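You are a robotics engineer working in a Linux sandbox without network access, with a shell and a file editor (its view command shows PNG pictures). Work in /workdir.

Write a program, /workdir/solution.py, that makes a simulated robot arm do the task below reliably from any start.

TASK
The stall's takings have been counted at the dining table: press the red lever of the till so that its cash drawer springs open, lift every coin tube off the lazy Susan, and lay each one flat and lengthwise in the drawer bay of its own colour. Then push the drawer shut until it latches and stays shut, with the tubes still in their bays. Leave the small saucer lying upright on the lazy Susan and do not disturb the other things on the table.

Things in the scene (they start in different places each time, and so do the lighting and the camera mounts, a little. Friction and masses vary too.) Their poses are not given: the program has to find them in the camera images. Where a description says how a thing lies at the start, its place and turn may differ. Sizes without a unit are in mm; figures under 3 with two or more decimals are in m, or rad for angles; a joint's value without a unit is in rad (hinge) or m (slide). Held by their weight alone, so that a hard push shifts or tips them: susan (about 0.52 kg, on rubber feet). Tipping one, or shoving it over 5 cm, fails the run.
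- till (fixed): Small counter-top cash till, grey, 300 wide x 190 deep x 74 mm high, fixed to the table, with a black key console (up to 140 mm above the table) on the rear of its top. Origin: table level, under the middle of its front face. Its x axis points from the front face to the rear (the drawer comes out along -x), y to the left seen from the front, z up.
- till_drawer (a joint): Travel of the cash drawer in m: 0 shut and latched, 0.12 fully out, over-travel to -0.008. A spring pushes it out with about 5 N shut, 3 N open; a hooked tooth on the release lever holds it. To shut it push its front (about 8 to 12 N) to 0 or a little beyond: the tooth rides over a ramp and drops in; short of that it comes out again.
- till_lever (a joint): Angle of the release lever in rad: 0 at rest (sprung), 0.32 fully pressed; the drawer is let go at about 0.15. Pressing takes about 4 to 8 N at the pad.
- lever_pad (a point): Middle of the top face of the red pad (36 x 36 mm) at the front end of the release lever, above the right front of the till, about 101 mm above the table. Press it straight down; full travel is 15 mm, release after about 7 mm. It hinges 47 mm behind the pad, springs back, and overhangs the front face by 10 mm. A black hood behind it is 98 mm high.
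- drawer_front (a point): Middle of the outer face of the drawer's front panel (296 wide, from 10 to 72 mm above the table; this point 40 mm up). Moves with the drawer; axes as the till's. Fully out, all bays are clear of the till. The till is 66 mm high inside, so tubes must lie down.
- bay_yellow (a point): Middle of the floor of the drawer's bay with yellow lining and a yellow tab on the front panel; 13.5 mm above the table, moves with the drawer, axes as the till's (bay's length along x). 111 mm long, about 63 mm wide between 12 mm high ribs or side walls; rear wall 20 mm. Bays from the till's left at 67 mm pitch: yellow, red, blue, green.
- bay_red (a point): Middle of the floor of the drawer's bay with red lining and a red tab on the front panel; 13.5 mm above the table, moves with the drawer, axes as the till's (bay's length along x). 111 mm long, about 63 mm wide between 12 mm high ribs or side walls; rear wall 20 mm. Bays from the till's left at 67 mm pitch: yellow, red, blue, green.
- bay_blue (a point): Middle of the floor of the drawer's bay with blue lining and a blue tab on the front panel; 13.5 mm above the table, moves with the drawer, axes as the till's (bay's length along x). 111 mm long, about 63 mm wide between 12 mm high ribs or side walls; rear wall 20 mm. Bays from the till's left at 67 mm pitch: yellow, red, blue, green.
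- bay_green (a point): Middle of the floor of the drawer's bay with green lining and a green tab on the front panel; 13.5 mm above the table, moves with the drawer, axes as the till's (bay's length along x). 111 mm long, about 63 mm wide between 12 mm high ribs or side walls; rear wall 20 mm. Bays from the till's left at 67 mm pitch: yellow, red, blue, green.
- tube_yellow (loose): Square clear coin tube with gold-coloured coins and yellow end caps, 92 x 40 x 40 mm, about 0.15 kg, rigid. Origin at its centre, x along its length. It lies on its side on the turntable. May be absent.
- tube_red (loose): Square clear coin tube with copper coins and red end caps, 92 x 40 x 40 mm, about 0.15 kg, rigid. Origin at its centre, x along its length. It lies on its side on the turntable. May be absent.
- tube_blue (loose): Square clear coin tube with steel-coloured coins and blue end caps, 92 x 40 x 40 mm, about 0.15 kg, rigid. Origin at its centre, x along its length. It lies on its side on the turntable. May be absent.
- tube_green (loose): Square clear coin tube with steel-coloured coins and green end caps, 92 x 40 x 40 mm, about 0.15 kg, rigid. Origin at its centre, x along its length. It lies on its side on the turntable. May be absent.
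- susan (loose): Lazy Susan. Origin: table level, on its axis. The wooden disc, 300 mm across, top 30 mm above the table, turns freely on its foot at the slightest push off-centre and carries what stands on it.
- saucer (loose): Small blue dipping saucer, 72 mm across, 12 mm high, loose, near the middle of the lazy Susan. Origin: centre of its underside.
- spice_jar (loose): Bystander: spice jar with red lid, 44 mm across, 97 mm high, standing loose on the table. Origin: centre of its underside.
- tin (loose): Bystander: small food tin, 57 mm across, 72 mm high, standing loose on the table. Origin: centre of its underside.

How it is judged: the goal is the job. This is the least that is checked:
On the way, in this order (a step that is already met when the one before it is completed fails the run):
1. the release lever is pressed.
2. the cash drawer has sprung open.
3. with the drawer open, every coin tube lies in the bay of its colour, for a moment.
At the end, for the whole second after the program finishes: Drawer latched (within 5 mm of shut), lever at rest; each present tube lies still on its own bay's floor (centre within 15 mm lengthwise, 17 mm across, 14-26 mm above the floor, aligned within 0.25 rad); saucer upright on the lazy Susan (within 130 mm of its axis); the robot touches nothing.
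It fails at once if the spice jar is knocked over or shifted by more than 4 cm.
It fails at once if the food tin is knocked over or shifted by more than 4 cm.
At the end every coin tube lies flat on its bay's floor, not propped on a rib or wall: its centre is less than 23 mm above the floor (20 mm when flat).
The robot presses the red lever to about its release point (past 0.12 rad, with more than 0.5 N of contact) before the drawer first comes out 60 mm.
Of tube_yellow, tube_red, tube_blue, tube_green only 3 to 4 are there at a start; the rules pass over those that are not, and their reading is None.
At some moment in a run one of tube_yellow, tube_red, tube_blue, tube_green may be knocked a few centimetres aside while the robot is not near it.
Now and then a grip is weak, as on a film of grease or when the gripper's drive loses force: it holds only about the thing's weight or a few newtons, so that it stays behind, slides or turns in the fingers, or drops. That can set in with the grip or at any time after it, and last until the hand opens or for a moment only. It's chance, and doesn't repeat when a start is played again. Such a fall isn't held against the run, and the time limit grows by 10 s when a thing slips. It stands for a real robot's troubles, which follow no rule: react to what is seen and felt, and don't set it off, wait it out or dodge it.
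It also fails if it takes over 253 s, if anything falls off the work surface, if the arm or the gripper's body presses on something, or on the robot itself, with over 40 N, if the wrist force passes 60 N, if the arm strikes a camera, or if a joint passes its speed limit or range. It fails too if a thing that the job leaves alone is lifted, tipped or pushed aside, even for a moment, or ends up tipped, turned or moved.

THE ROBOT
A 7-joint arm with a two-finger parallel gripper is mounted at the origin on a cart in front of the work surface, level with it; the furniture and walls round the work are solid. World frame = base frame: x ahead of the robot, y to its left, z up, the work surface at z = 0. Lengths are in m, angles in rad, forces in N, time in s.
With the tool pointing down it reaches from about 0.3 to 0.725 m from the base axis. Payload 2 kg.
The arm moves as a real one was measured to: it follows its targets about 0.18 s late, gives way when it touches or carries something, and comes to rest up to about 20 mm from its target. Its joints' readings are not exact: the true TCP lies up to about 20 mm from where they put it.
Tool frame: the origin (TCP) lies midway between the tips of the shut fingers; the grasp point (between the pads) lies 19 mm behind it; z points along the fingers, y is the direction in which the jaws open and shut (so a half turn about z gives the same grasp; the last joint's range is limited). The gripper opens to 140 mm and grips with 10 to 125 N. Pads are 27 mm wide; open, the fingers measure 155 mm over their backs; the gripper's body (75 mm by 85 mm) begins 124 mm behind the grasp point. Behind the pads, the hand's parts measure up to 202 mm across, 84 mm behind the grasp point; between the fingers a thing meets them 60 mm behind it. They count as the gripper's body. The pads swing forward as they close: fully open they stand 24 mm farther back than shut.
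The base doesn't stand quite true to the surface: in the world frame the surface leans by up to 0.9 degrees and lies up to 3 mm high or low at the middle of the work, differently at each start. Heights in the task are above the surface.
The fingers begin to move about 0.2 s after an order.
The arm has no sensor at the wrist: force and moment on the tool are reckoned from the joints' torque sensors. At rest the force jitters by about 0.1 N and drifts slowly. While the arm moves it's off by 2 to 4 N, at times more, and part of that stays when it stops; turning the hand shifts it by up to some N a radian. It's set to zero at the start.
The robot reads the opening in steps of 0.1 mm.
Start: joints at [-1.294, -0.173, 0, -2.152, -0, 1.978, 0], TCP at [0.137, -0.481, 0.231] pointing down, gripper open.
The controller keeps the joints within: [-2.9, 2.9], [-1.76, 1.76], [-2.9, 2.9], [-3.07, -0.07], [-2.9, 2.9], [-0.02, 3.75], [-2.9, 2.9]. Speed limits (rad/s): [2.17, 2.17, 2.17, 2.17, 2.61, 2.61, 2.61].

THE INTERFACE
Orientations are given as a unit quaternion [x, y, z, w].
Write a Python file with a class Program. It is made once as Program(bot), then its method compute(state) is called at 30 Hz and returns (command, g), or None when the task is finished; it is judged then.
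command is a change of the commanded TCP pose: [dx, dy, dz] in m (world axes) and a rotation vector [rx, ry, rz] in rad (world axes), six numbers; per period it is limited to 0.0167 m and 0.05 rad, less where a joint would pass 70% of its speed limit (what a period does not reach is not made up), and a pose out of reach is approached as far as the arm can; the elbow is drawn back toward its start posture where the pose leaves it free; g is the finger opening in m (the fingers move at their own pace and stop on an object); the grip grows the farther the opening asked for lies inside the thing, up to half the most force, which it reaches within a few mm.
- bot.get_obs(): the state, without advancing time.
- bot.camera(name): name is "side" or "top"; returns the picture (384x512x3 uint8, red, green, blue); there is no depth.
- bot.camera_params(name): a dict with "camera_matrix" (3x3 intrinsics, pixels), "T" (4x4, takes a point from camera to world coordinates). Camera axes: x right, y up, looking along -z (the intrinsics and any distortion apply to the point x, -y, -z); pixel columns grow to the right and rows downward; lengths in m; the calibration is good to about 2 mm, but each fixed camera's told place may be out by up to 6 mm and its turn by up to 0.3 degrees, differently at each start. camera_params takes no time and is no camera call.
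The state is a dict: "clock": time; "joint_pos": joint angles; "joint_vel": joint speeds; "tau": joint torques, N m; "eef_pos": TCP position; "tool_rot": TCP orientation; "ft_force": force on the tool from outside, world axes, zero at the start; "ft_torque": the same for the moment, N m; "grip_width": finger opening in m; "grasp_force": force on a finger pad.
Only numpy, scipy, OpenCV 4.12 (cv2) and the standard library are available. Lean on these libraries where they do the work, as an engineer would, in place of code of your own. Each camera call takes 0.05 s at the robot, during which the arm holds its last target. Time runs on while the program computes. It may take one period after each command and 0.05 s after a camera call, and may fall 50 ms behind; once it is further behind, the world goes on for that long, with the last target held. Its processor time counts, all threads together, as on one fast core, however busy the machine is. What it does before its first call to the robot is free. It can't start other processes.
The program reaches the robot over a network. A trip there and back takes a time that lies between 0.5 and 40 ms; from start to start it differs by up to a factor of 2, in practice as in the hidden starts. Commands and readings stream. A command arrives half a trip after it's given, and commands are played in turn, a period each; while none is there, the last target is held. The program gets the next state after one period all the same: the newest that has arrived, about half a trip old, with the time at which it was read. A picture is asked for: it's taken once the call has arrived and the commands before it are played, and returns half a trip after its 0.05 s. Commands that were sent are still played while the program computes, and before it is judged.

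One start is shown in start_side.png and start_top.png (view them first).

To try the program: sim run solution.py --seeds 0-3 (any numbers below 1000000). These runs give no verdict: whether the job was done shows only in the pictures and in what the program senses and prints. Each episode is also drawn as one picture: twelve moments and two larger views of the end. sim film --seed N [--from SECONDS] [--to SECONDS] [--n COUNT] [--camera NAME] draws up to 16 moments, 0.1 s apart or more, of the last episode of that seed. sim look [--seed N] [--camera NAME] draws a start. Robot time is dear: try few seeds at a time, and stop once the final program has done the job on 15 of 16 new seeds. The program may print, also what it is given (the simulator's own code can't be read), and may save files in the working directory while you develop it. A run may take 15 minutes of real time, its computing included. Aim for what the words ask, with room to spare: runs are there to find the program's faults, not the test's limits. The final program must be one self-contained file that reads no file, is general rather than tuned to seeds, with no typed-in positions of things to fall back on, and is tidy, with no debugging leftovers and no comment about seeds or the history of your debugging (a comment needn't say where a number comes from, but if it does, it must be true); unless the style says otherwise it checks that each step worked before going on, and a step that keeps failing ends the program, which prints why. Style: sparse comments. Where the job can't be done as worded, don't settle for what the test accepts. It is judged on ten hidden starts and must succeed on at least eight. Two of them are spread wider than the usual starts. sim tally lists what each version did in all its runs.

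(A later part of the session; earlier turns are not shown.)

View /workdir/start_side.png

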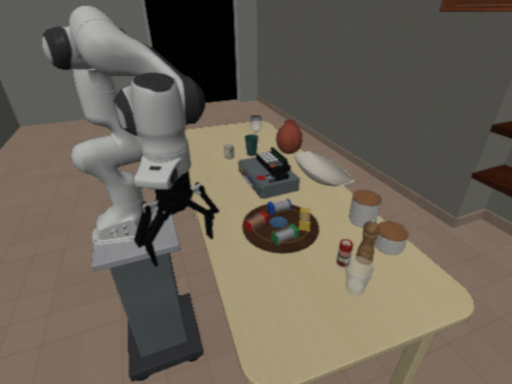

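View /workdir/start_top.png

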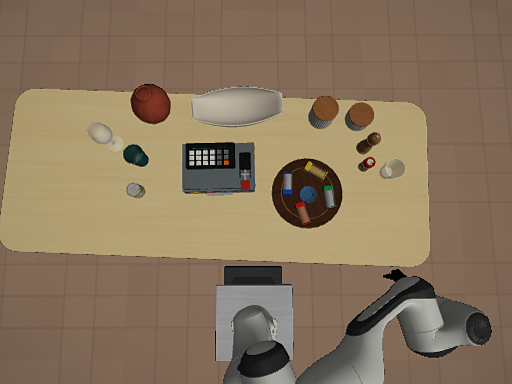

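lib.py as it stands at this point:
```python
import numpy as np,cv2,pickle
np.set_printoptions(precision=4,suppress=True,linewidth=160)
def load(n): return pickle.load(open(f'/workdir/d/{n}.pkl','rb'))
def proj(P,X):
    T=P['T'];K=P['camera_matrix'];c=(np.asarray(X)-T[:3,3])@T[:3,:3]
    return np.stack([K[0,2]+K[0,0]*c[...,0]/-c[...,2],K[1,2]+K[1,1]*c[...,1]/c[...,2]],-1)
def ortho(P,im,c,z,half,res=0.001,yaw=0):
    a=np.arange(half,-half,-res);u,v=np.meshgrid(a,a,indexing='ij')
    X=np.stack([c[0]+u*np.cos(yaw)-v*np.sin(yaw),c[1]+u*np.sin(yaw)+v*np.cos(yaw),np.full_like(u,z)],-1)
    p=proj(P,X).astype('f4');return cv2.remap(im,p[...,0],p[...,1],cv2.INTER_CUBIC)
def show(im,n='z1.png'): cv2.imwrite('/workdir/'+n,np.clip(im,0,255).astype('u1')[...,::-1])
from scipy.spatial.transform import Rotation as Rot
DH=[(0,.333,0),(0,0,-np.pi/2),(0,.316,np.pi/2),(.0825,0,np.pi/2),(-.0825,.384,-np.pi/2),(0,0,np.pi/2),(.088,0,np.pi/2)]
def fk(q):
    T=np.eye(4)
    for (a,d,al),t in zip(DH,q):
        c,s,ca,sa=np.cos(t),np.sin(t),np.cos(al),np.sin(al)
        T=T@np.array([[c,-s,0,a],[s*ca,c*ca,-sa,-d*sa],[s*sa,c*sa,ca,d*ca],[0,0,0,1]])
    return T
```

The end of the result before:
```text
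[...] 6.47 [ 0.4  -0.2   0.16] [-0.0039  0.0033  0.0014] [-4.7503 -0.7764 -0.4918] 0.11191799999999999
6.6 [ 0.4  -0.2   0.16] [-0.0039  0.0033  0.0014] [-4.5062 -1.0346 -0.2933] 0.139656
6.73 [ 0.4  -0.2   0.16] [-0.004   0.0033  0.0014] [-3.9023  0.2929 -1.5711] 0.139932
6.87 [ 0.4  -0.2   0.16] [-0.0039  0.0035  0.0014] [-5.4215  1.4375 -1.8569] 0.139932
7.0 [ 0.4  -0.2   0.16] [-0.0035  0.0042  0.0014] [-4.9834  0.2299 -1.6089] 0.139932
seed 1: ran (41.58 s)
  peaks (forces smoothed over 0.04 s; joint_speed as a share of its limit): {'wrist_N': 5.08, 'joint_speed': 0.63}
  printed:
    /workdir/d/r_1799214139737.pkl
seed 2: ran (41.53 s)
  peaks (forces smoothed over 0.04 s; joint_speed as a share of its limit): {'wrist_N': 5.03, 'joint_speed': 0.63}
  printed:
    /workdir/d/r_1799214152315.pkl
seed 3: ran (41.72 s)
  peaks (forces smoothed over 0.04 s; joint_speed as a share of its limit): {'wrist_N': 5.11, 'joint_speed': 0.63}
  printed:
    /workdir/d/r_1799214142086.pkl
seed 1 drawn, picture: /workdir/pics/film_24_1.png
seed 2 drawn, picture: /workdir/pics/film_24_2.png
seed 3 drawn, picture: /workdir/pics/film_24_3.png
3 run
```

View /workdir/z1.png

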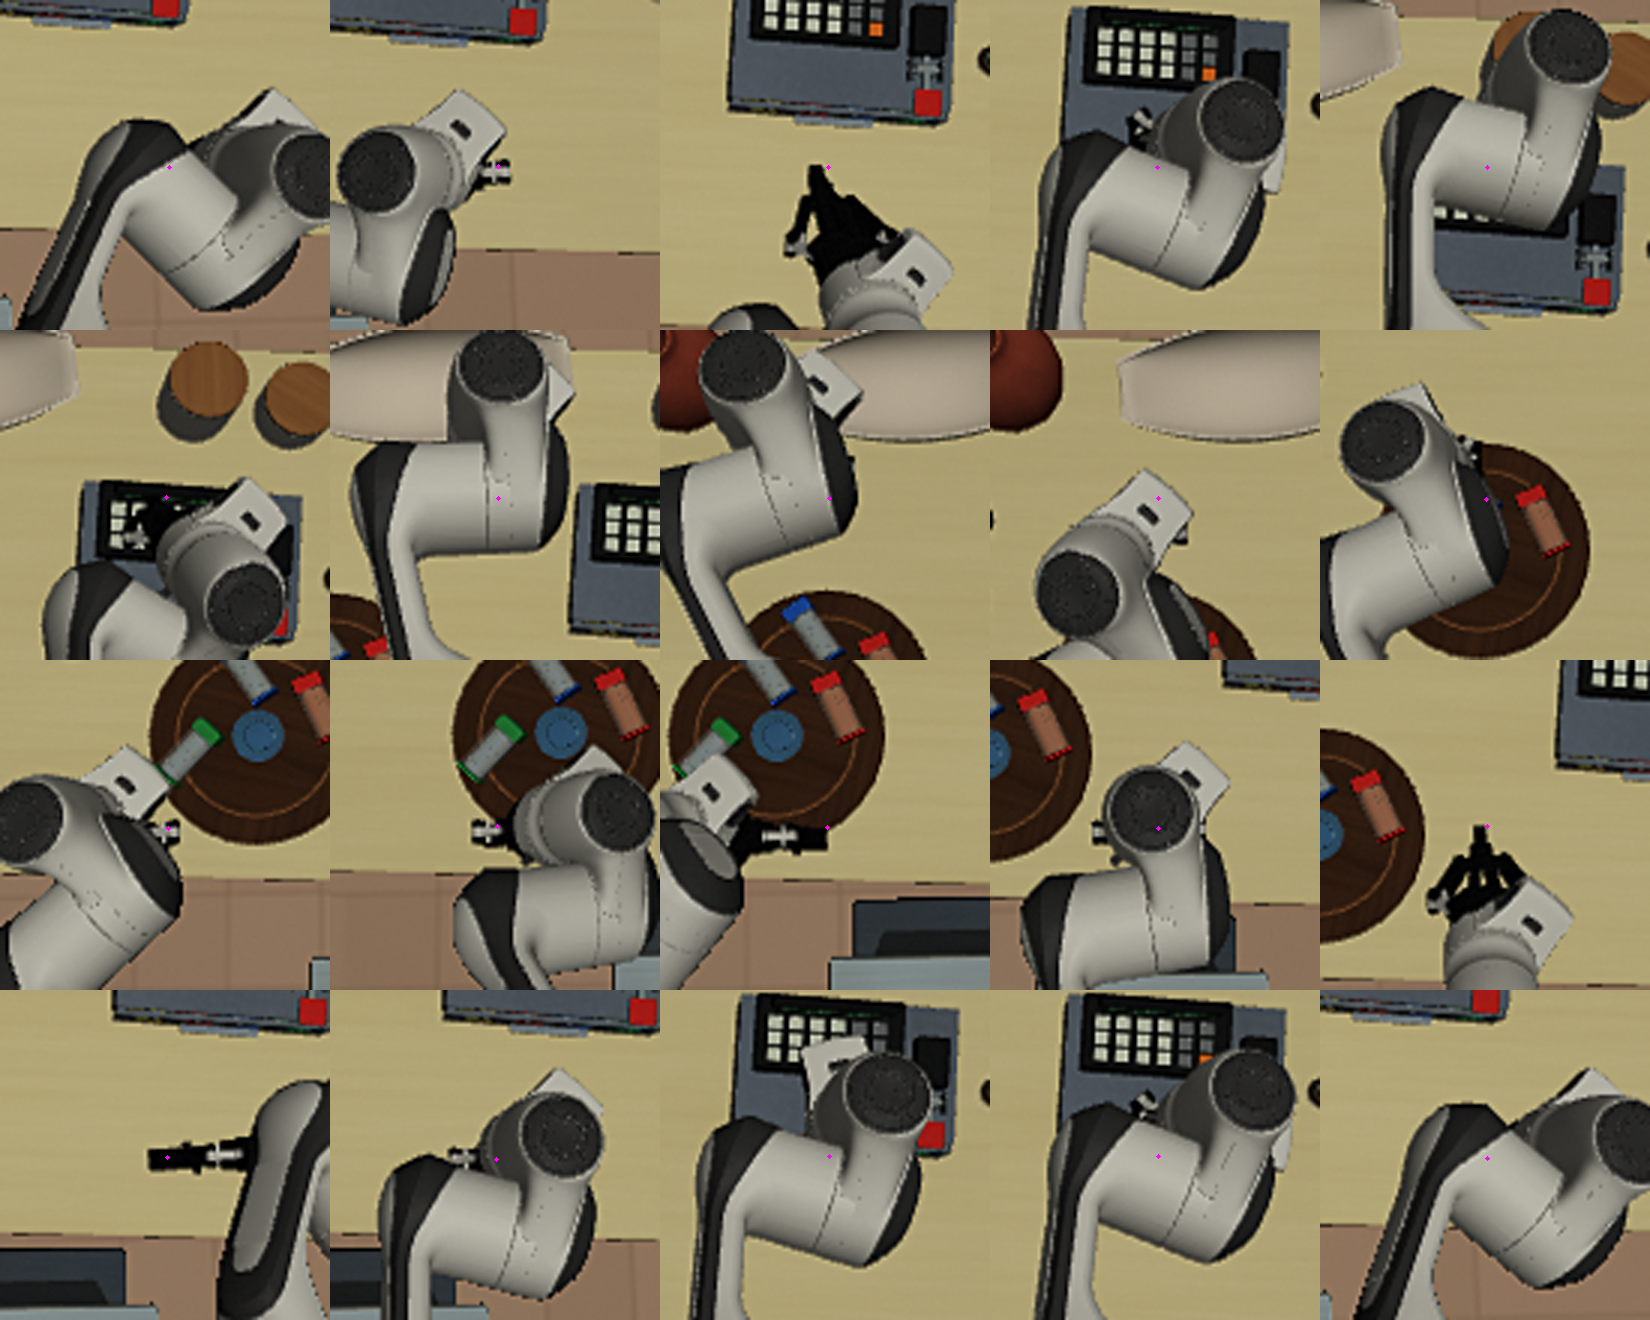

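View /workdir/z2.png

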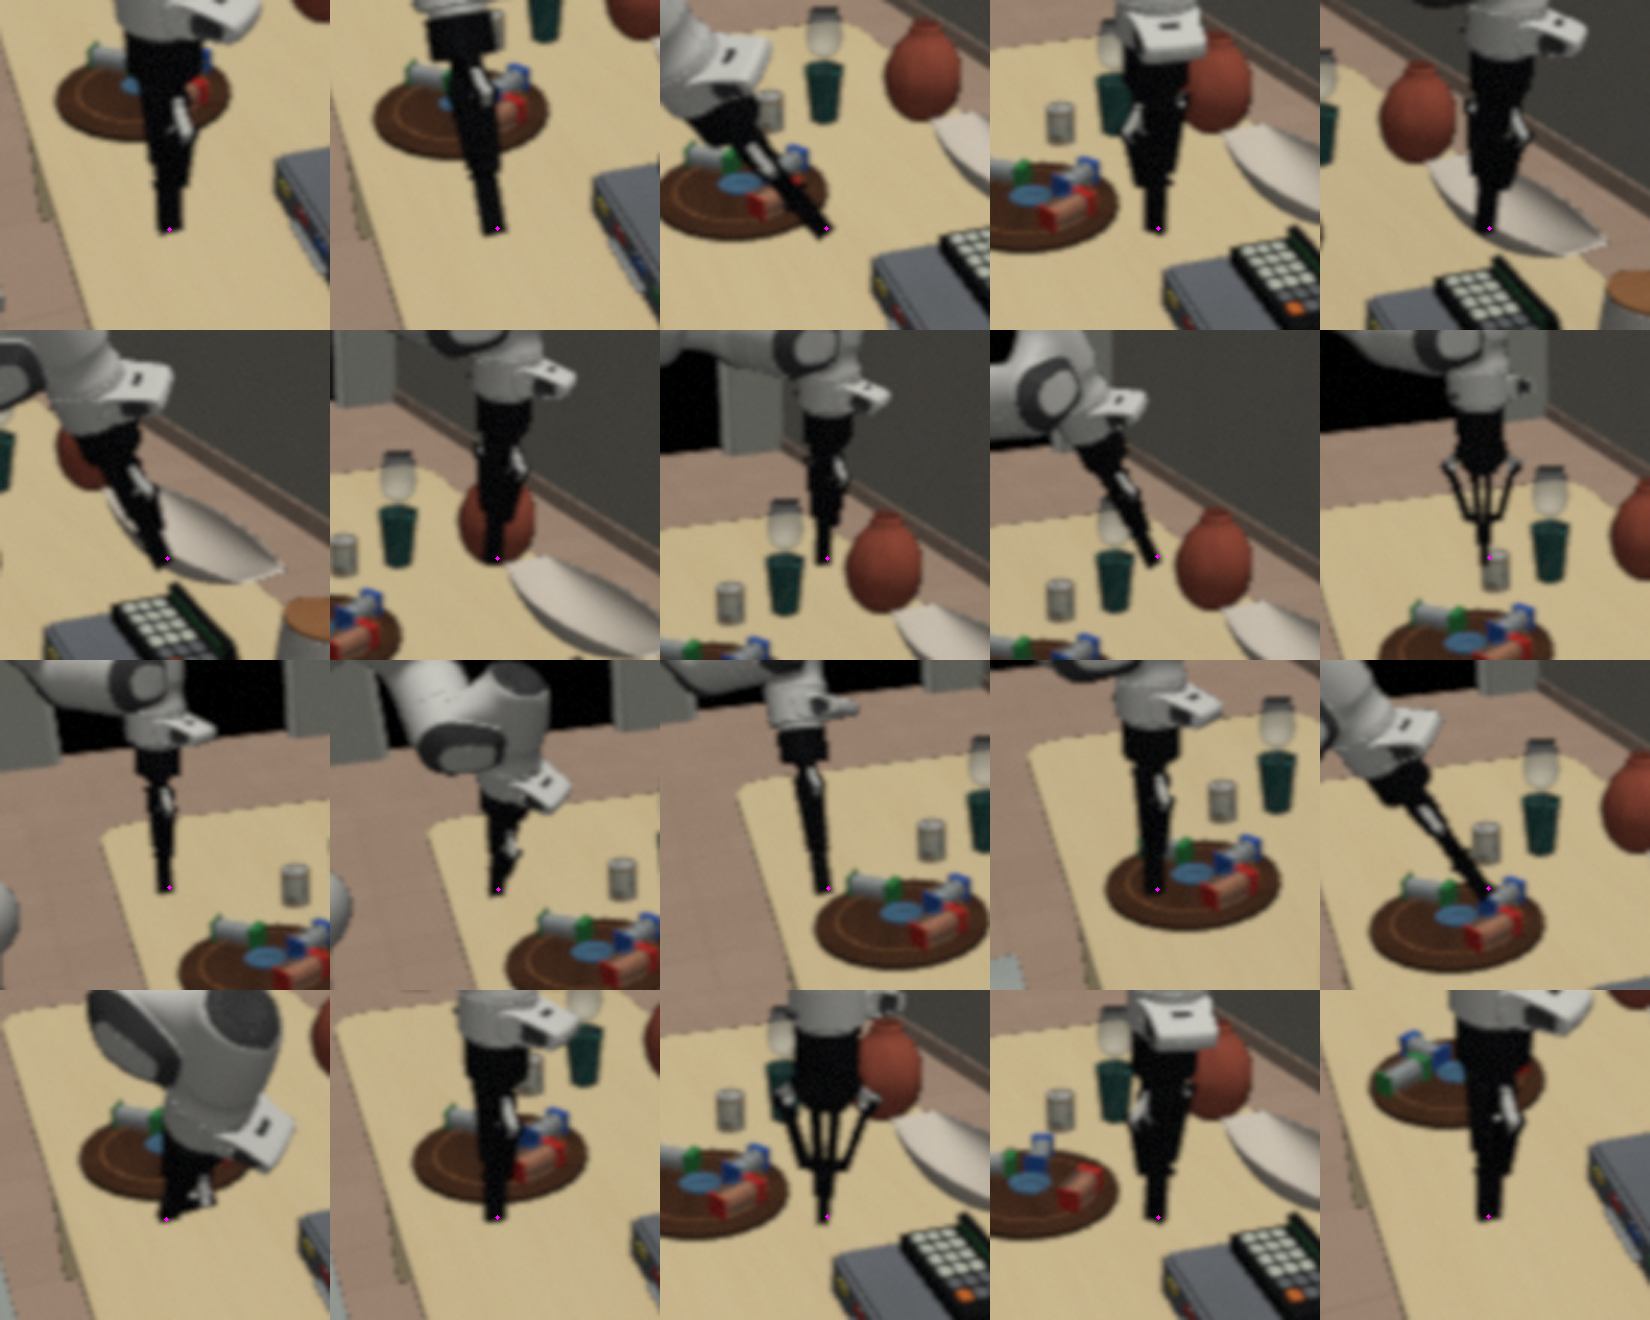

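```bash
cd /workdir; cat > cal.py <<'E'
from lib import *
from scipy.optimize import least_squares
from scipy.special import ndtr
from scipy.ndimage import map_coordinates
import itertools
def tool(q):
    T=fk(q);T[:3,3]+=T[:3,2]*.3509;return T
def tf(T,X): return np.asarray(X)@T[:3,:3].T+T[:3,3]
def inside(poly,pts):
    h=cv2.convexHull(poly.astype('f4'))[:,0].astype(float);e=np.roll(h,-1,0)-h
    n=np.c_[-e[:,1],e[:,0]]/np.linalg.norm(e,axis=1)[:,None]
    return n,(n*h).sum(1)
def tip(P,im,bg,T,sig,hw=(.0135,.0075)):
    box=np.array(list(itertools.product((-hw[0],hw[0]),(-hw[1],hw[1]),(-.065,0))))
    n,c=inside(proj(P,tf(T,box)),0);p0=proj(P,T[:3,3]);ax=proj(P,tf(T,[0,0,-.03]))-p0
    if np.linalg.norm(ax)<3.2: return None
    g=im.astype(float).mean(2);b=bg.astype(float).mean(2)
    u,v=np.meshgrid(np.arange(-7,8),np.arange(-7,8));off=np.c_[u.ravel(),v.ravel()]
    off=off[(np.hypot(*off.T)<7.5)&(off@ax<ax@ax)]
    def res(s,px):
        a=ndtr(((px-s)@n.T-c)/sig).prod(1);B=b[px[:,1],px[:,0]]
        return g[px[:,1],px[:,0]]-(B*(1-a)+10*a),B
    best=[]
    for s in itertools.product(range(-9,10),repeat=2):
        px=np.round(p0+s).astype(int)+off;r,B=res(np.array(s),px)
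        best.append(((r**2).sum()/((B-10)**2).sum(),s))
    s=np.array(min(best)[1],float);px=np.round(p0+s).astype(int)+off
    f=least_squares(lambda s:res(s,px)[0],s);B=res(s,px)[1]
    return p0+f.x,np.sqrt(np.mean(f.fun**2)),np.sqrt(np.diag(np.linalg.inv(f.jac.T@f.jac))).max(),f.x
def cap(P,im,T,h=.52,r=.042):
    a=np.linspace(0,2*np.pi,60,endpoint=False);ring=proj(P,tf(T,np.c_[r*np.cos(a),r*np.sin(a),0*a-h]));c=proj(P,tf(T,[0,0,-h]))
    g=im.astype('f4').mean(2);S=lambda p:map_coordinates(g,[p[...,1],p[...,0]],order=1,mode='nearest')
    sh=np.array(list(itertools.product(np.arange(-14,14.1,1),repeat=2)))[:,None]
    d=ring-c
    sc=np.clip(np.maximum(S(c+sh+d*1.02),S(c+sh+d*1.1))-S(c+sh+d*.85),-20,30).mean(1)-.3*S(c+sh+d*.6).mean(1)
    c1=c+sh[sc.argmax(),0];t=np.linspace(.75,1.25,41)
    pr=S(c1+t[:,None,None]*d);lev=np.median(pr[:4],0)+22
    k=(pr>lev).argmax(0);ok=k>0;i=np.arange(60)
    te=t[k]-(pr[k,i]-lev)/(pr[k,i]-pr[k-1,i]+1e-6)*(t[1]-t[0]);e=(c1+te[:,None]*d)[ok]
    nn=np.roll(ring,-1,0)-np.roll(ring,1,0);nn=np.c_[nn[:,1],-nn[:,0]];nn/=np.linalg.norm(nn,axis=1)[:,None]
    f=least_squares(lambda x:((e-x[:2]-x[2]*d[ok])*nn[ok]).sum(1),[*c1,1],loss='cauchy',f_scale=.3)
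    return f.x[:2],f.x[2],np.median(abs(f.fun)),ok.sum(),f.x[:2]-c
if __name__=='__main__':
  out={}
  for sd in(1,2,3):
    d=load(f'p2_{sd}');bg=d['shots'][0];O=[]
    for i,s in enumerate(d['shots'][1:]):
        T=tool(s['st']['joint_pos'])
        a=tip(d['P']['side'],s['side'],bg['side'],T,.9);b=tip(d['P']['top'],s['top'],bg['top'],T,.5);c=cap(d['P']['top'],s['top'],T)
        f=lambda a:'-'*25 if a is None else '%s %5.1f %.3f'%(a[3].round(1),a[1],a[2])
        print(i,f(a),'|',f(b),'|',c[4].round(1),'%.3f %.2f %d'%c[1:4]);O.append((s['st']['joint_pos'],a,b,c))
    out[sd]=(d['P'],O)
  pickle.dump(out,open('d/obs.pkl','wb'))
E
python3 cal.py
```

```text
0 [ 0.2 -0.3]  10.6 0.004 | ------------------------- | [-30.    0.1] 0.392 0.16 22
1 [-0.9  1.7]  11.8 0.004 | ------------------------- | [12.8  1.2] 0.809 0.37 38
2 [-0.6  1.1]   7.2 0.004 | [-4.6  2.3]  12.5 0.005 | [-17.9 -25.6] 0.241 0.06 5
3 [-1.   0.7]  12.2 0.004 | ------------------------- | [-13.3   2.8] 0.938 0.72 39
4 [-1.7  0.7]  10.6 0.008 | ------------------------- | [-10.2  15.3] 0.906 1.37 26
5 [-1.6  1.5]  11.7 0.006 | ------------------------- | [-11.5 -12.4] 0.868 0.61 48
6 [-1.5  0.6]   5.9 0.014 | ------------------------- | [-3.7 14.6] 0.929 0.78 30
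7 [-1.5  1.6]  11.6 0.005 | ------------------------- | [ 8.8 21.1] 0.602 0.13 24
8 [-1.3  2.3]   9.8 0.004 | ------------------------- | [ 10.8 -10.1] 0.877 0.29 46
9 [-1.2  1.2]   8.5 0.012 | ------------------------- | [13.8 12.9] 0.835 0.44 47
10 [-1.3  1.7]  14.3 0.005 | ------------------------- | [17.2  2.3] 0.626 0.27 26
11 [-0.9  1.1]  12.1 0.005 | ------------------------- | [-14.2  -2.3] 1.060 1.32 37
12 [-1.3  2. ]  10.2 0.004 | [-1.9  4.2]   8.5 0.004 | [ 23.  -32.4] 0.877 0.00 2
13 [-1.2  1.3]   3.1 0.020 | ------------------------- | [-4.6  6.6] 0.831 0.34 43
14 [-0.9  2.2]   5.5 0.008 | [-2.8  3. ]   8.9 0.005 | [-9.6 10.4] 0.985 1.58 57
15 [ 0.6 -1.1]  13.4 0.004 | [-4.8  1.1]  12.0 0.003 | [ 10.7 -11.1] 1.781 0.09 15
16 [-0.9  0.4]   9.2 0.004 | ------------------------- | [-14.5   6.6] 0.826 0.17 37
17 [-1.   0.7]  10.6 0.006 | ------------------------- | [-9.3  6.8] 0.898 0.67 50
18 [-1.   0.5]  11.8 0.004 | ------------------------- | [-12.   10.2] 0.974 1.33 35
19 [ 0.  -0.3]  11.6 0.004 | ------------------------- | [-32.3   3.2] 0.292 0.15 21
0 [-0.4 -2.6]  13.1 0.008 | ------------------------- | [-18.4  -1.6] 0.707 0.24 27
1 [-1.7  0. ]  13.8 0.004 | ------------------------- | [ 13.8 -12.1] 1.049 1.69 45
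2 [-1.7 -0.7]   4.2 0.010 | [-2.7 -0.2]   4.7 0.030 | [-13.  -14.9] 0.980 0.89 14
3 [-2.3 -1.4]  10.5 0.009 | ------------------------- | [-14.4   8.5] 0.853 0.42 17
4 [-3.  -1.2]  12.9 0.007 | ------------------------- | [-10.4  14.6] 0.686 0.16 26
5 [-3.  -0.9]  12.5 0.006 | ------------------------- | [-10.7  15.4] 0.919 0.96 38
6 [-2.7 -1.3]   7.8 0.014 | ------------------------- | [-0.5 16. ] 0.676 0.15 27
7 [-2.8 -0.5]  13.7 0.004 | ------------------------- | [ 8.1 13.5] 0.836 0.48 30
8 [-2.6  0.3]  11.7 0.004 | ------------------------- | [ 11.4 -16.5] 1.030 0.50 30
9 [-2.5 -0.3]  12.1 0.006 | ------------------------- | [15.2 10.8] 0.827 0.51 25
10 [-2.3 -0. ]  34.7 0.004 | ------------------------- | [16.  3.] 0.764 0.66 28
11 [-2.  -0.7]  28.3 0.004 | ------------------------- | [-12.4   1.9] 0.802 0.21 33
12 [-2.3  0.3]  12.7 0.004 | [-0.7  1.7]  15.8 0.004 | [-12.  14.] 0.808 0.00 1
13 [-2.3 -0.8]  12.3 0.004 | ------------------------- | [-0.1  5.5] 0.876 0.29 33
14 [-1.9  0.4]   7.0 0.006 | [-1.2  0.8]  21.6 0.006 | [-1.2 13.9] 0.947 0.49 56
15 [-0.3 -2.9]  11.0 0.004 | [-3.1 -1.2]   3.6 0.021 | [20.9 14.6] 1.891 0.21 14
16 [-1.4 -1.4]   8.5 0.004 | ------------------------- | [-7.2 -5.3] 0.995 2.25 47
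17 [-2.2 -1.4]   9.1 0.016 | ------------------------- | [-11.4  12.4] 0.880 0.57 46
18 [-2.3 -1.6]  11.5 0.010 | ------------------------- | [-9.3  5.2] 0.877 1.10 32
19 [-0.7 -2.4]  12.6 0.006 | ------------------------- | [-19.2   1.2] 0.692 0.22 26
0 [-0.2 -0.5]   9.8 0.004 | ------------------------- | [-18.4  -0.9] 0.669 0.33 26
1 [-1.5  1.6]  12.5 0.004 | ------------------------- | [15.3  0.4] 0.730 0.20 31
2 [-1.1  1.3]   4.8 0.012 | [-1.2  0.9]  11.8 0.004 | [-11.4 -17.8] 0.751 1.26 10
3 [-1.3  0.9]   3.7 0.015 | ------------------------- | [-13.7   4.3] 0.866 0.97 31
4 [-2.3  1.1]  11.1 0.010 | ------------------------- | [-4.8  9.3] 1.088 0.96 25
5 [-2.4  1.3]   5.8 0.012 | ------------------------- | [-13.2 -15.1] 0.947 1.05 44
6 [-2.2  0.7]   5.5 0.019 | ------------------------- | [-0.6 17.2] 0.719 0.11 26
7 [-1.9  1.6]  11.5 0.005 | ------------------------- | [10.7 18.4] 0.666 0.19 25
8 [-1.7  2.3]  10.8 0.005 | ------------------------- | [ 13.2 -11.1] 0.854 0.49 45
9 [-1.7  2. ]   8.0 0.011 | ------------------------- | [17.2 13.9] 0.817 0.51 24
10 [-0.8 -5.2]  35.6 0.012 | ------------------------- | [18.1  2.9] 0.712 0.25 27
11 [ 1.2 -2.7]  31.7 0.007 | ------------------------- | [-12.9   4.2] 0.761 0.18 25
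12 [-1.4  2.2]  26.0 0.004 | [1. 3.]  10.6 0.003 | [-9. 14.] 1.000 nan 0
13 [-1.4  1. ]  25.6 0.004 | ------------------------- | [1.4 8.1] 0.914 0.31 42
numpy/_core/fromnumeric.py:3860: RuntimeWarning: Mean of empty slice.
  return _methods._mean(a, axis=axis, dtype=dtype,
numpy/_core/_methods.py:144: RuntimeWarning: invalid value encountered in scalar divide
  ret = ret.dtype.type(ret / rcount)
Traceback (most recent call last):
  File "/workdir/cal.py", line 49, in <module>
    a=tip(d['P']['side'],s['side'],bg['side'],T,.9);b=tip(d['P']['top'],s['top'],bg['top'],T,.5);c=cap(d['P']['top'],s['top'],T)
                                                      ~~~^^^^^^^^^^^^^^^^^^^^^^^^^^^^^^^^^^^^^^^
  File "/workdir/cal.py", line 29, in tip
    return p0+f.x,np.sqrt(np.mean(f.fun**2)),np.sqrt(np.diag(np.linalg.inv(f.jac.T@f.jac))).max(),f.x
                                                             ~~~~~~~~~~~~~^^^^^^^^^^^^^^^
numpy.linalg.LinAlgError: Singular matrix
```

```bash
cd /workdir; sed -i 's/h=.52,r=.042/h=.435,r=.041/; s/np.linalg.inv(f.jac.T@f.jac)/np.linalg.pinv(f.jac.T@f.jac)/' cal.py
cat > t.py <<'E'
from cal import *
d=load('p2_1');bg=d['shots'][0]
for sig in(.7,.9,1.1):
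  for hw in((.0135,.0075),(.0135,.005),(.012,.005),(.015,.0075),(.015,.01),(.0135,.01)):
    print(sig,hw,np.array([tip(d['P']['side'],d['shots'][i+1]['side'],bg['side'],tool(d['shots'][i+1]['st']['joint_pos']),sig,hw)[1] for i in(0,1,3,7,16,17)]+[tip(d['P']['top'],d['shots'][i+1]['top'],bg['top'],tool(d['shots'][i+1]['st']['joint_pos']),sig-.4,hw)[1] for i in(2,12,14,15)]).round(1))
o=[]
for i,n in((0,'side'),(17,'side'),(3,'side'),(2,'top'),(12,'top'),(14,'top')):
    s=d['shots'][i+1];u,v=proj(d['P'][n],s['st']['eef_pos']).astype(int);o.append(cv2.resize(s[n][v-20:v+20,u-20:u+20],None,fx=14,fy=14,interpolation=0))
show(np.vstack([np.hstack(o[:3]),np.hstack(o[3:])]))
E
python3 t.py; python3 cal.py | head -40
```

View /workdir/z1.png

```text
0.7 (0.0135, 0.0075) [14.1 14.6 15.1 14.3 12.4 14.6  9.3  7.3 16.5  9.6]
0.7 (0.0135, 0.005) [11.8 12.  10.8 11.9 11.2 15.2 25.6  6.8 26.8  9.8]
0.7 (0.012, 0.005) [13.2 11.1 11.2 11.1 12.4 16.  25.1  1.4 27.1 15.4]
0.7 (0.015, 0.0075) [21.7 21.8 20.6 20.2 17.3 15.4 13.1  7.2 16.5 18.1]
0.7 (0.015, 0.01) [26.8 24.8 28.6 23.9 19.6 29.3 27.6  7.2 23.4 19.9]
0.7 (0.0135, 0.01) [18.2 17.6 22.5 18.8 14.1 28.4 26.5  7.3 23.2 10.2]
0.9 (0.0135, 0.0075) [10.6 11.8 12.2 11.6  9.2 10.6 12.5  8.5  8.9 12. ]
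0.9 (0.0135, 0.005) [ 8.2  9.   7.4  9.2  8.2 13.4 24.1  8.1 27.6 12.1]
0.9 (0.012, 0.005) [11.4  8.9  8.8  8.6 10.6 13.3 25.1  1.4 27.8 19.6]
0.9 (0.015, 0.0075) [18.3 19.  17.9 15.8 14.2 11.4 12.7  8.2 18.5 15.3]
0.9 (0.015, 0.01) [23.3 22.  25.9 21.1 16.5 25.6 26.5  8.7 22.3 16.4]
0.9 (0.0135, 0.01) [14.7 14.9 19.8 16.  11.  24.7 25.2  8.5 22.2 12.2]
1.1 (0.0135, 0.0075) [ 8.5 10.3 10.5 10.   7.5  7.7 16.5 11.2 13.  15.5]
1.1 (0.0135, 0.005) [ 6.6  7.8  6.   7.8  7.  12.1 24.3  1.4 29.1 15.6]
1.1 (0.012, 0.005) [11.3  8.5  8.4  7.8 10.3 13.  25.2  1.4 29.3 23.2]
1.1 (0.015, 0.0075) [15.7 17.  15.9 14.  12.1  8.4 16.5 10.9 12.9 15.6]
1.1 (0.015, 0.01) [20.6 19.9 23.7 19.1 14.3 22.4 26.3 11.4 21.1 16.4]
1.1 (0.0135, 0.01) [12.4 13.2 17.8 14.2  9.1 21.5 25.2  1.7 20.9 15.7]
0 [ 0.2 -0.3]  10.6 0.004 | ------------------------- | [-8.   0.7] 0.807 0.59 44
1 [-0.9  1.7]  11.8 0.004 | ------------------------- | [-1.7  0.5] 0.826 0.14 60
2 [-0.6  1.1]   7.2 0.004 | [-4.6  2.3]  12.5 0.005 | [-6.1 -2. ] 0.829 0.43 50
3 [-1.   0.7]  12.2 0.004 | ------------------------- | [-2.3 -3.2] 1.066 0.91 42
4 [-1.7  0.7]  10.6 0.008 | ------------------------- | [ 7.6 10.5] 1.030 0.67 44
5 [-1.6  1.5]  11.7 0.006 | ------------------------- | [-2.6  0.4] 0.909 0.40 57
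6 [-1.5  0.6]   5.9 0.014 | ------------------------- | [-3.4  5.4] 0.792 0.27 44
7 [-1.5  1.6]  11.6 0.005 | ------------------------- | [-2.4  3.2] 0.818 0.58 30
8 [-1.3  2.3]   9.8 0.004 | ------------------------- | [-2.2  0.3] 0.836 0.18 59
9 [-1.2  1.2]   8.5 0.012 | ------------------------- | [-0.4  3.6] 0.802 0.23 40
10 [-1.3  1.7]  14.3 0.005 | ------------------------- | [2.6 2.4] 0.871 0.45 42
11 [-0.9  1.1]  12.1 0.005 | ------------------------- | [-3.4  1.3] 0.817 0.11 50
12 [-1.3  2. ]  10.2 0.004 | [-1.9  4.2]   8.5 0.004 | [1.3 2.7] 0.827 0.39 30
13 [-1.2  1.3]   3.1 0.020 | ------------------------- | [-5.   2.2] 0.869 0.64 56
14 [-0.9  2.2]   5.5 0.008 | [-2.8  3. ]   8.9 0.005 | [-3.3 -2.1] 0.842 0.31 60
15 [ 0.6 -1.1]  13.4 0.004 | [-4.8  1.1]  12.0 0.003 | [-11.    3.3] 0.882 0.23 31
16 [-0.9  0.4]   9.2 0.004 | ------------------------- | [-5.2  1.4] 0.795 0.39 46
17 [-1.   0.7]  10.6 0.006 | ------------------------- | [-2.4 -1.3] 0.986 1.07 51
18 [-1.   0.5]  11.8 0.004 | ------------------------- | [-6.9 -0.5] 0.901 0.91 39
19 [ 0.  -0.3]  11.6 0.004 | ------------------------- | [-8.1  1.1] 0.797 0.24 39
0 [-0.4 -2.6]  13.1 0.008 | ------------------------- | [-1.5 -1.5] 0.804 0.26 40
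1 [-1.7  0. ]  13.8 0.004 | ------------------------- | [ 0.6 -2.2] 0.835 0.17 49
2 [-1.7 -0.7]   4.2 0.010 | [-2.7 -0.2]   4.7 0.030 | [-0.9 -5.2] 0.851 0.55 51
3 [-2.3 -1.4]  10.5 0.009 | ------------------------- | [-1.5 -1.7] 0.802 0.15 44
4 [-3.  -1.2]  12.9 0.007 | ------------------------- | [-0.4 -0.8] 0.838 0.31 41
5 [-3.  -0.9]  12.5 0.006 | ------------------------- | [-1.5 -2.9] 0.828 0.21 59
6 [-2.7 -1.3]   7.8 0.014 | ------------------------- | [1.2 0.2] 0.842 0.96 38
7 [-2.8 -0.5]  13.7 0.004 | ------------------------- | [ 1.2 -1.8] 0.878 0.35 28
8 [-2.6  0.3]  11.7 0.004 | ------------------------- | [-0.7 -2.7] 0.839 0.21 53
9 [-2.5 -0.3]  12.1 0.006 | ------------------------- | [2.6 0.9] 0.871 0.49 48
10 [-2.3 -0. ]  34.7 0.004 | ------------------------- | [5.4 0.4] 0.966 0.50 49
11 [-2.  -0.7]  28.3 0.004 | ------------------------- | [-1.4 -1.4] 0.823 0.17 46
12 [-2.3  0.3]  12.7 0.004 | [-0.7  1.7]  15.8 0.004 | [5.6 0.8] 0.909 0.32 38
13 [-2.3 -0.8]  12.3 0.004 | ------------------------- | [ 0.2 -0.7] 0.852 0.45 52
14 [-1.9  0.4]   7.0 0.006 | [-1.2  0.8]  21.6 0.006 | [-1.1 -4.3] 0.842 0.19 60
15 [-0.3 -2.9]  11.0 0.004 | [-3.1 -1.2]   3.6 0.021 | [-4.1 -3. ] 0.809 0.21 32
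16 [-1.4 -1.4]   8.5 0.004 | ------------------------- | [6.6 7.6] 0.936 1.20 41
17 [-2.2 -1.4]   9.1 0.016 | ------------------------- | [-1.4 -1.7] 0.801 0.12 44
18 [-2.3 -1.6]  11.5 0.010 | ------------------------- | [-1.5 -1.6] 0.804 0.15 41
19 [-0.7 -2.4]  12.6 0.006 | ------------------------- | [-2.2 -2.1] 0.802 0.13 43
```

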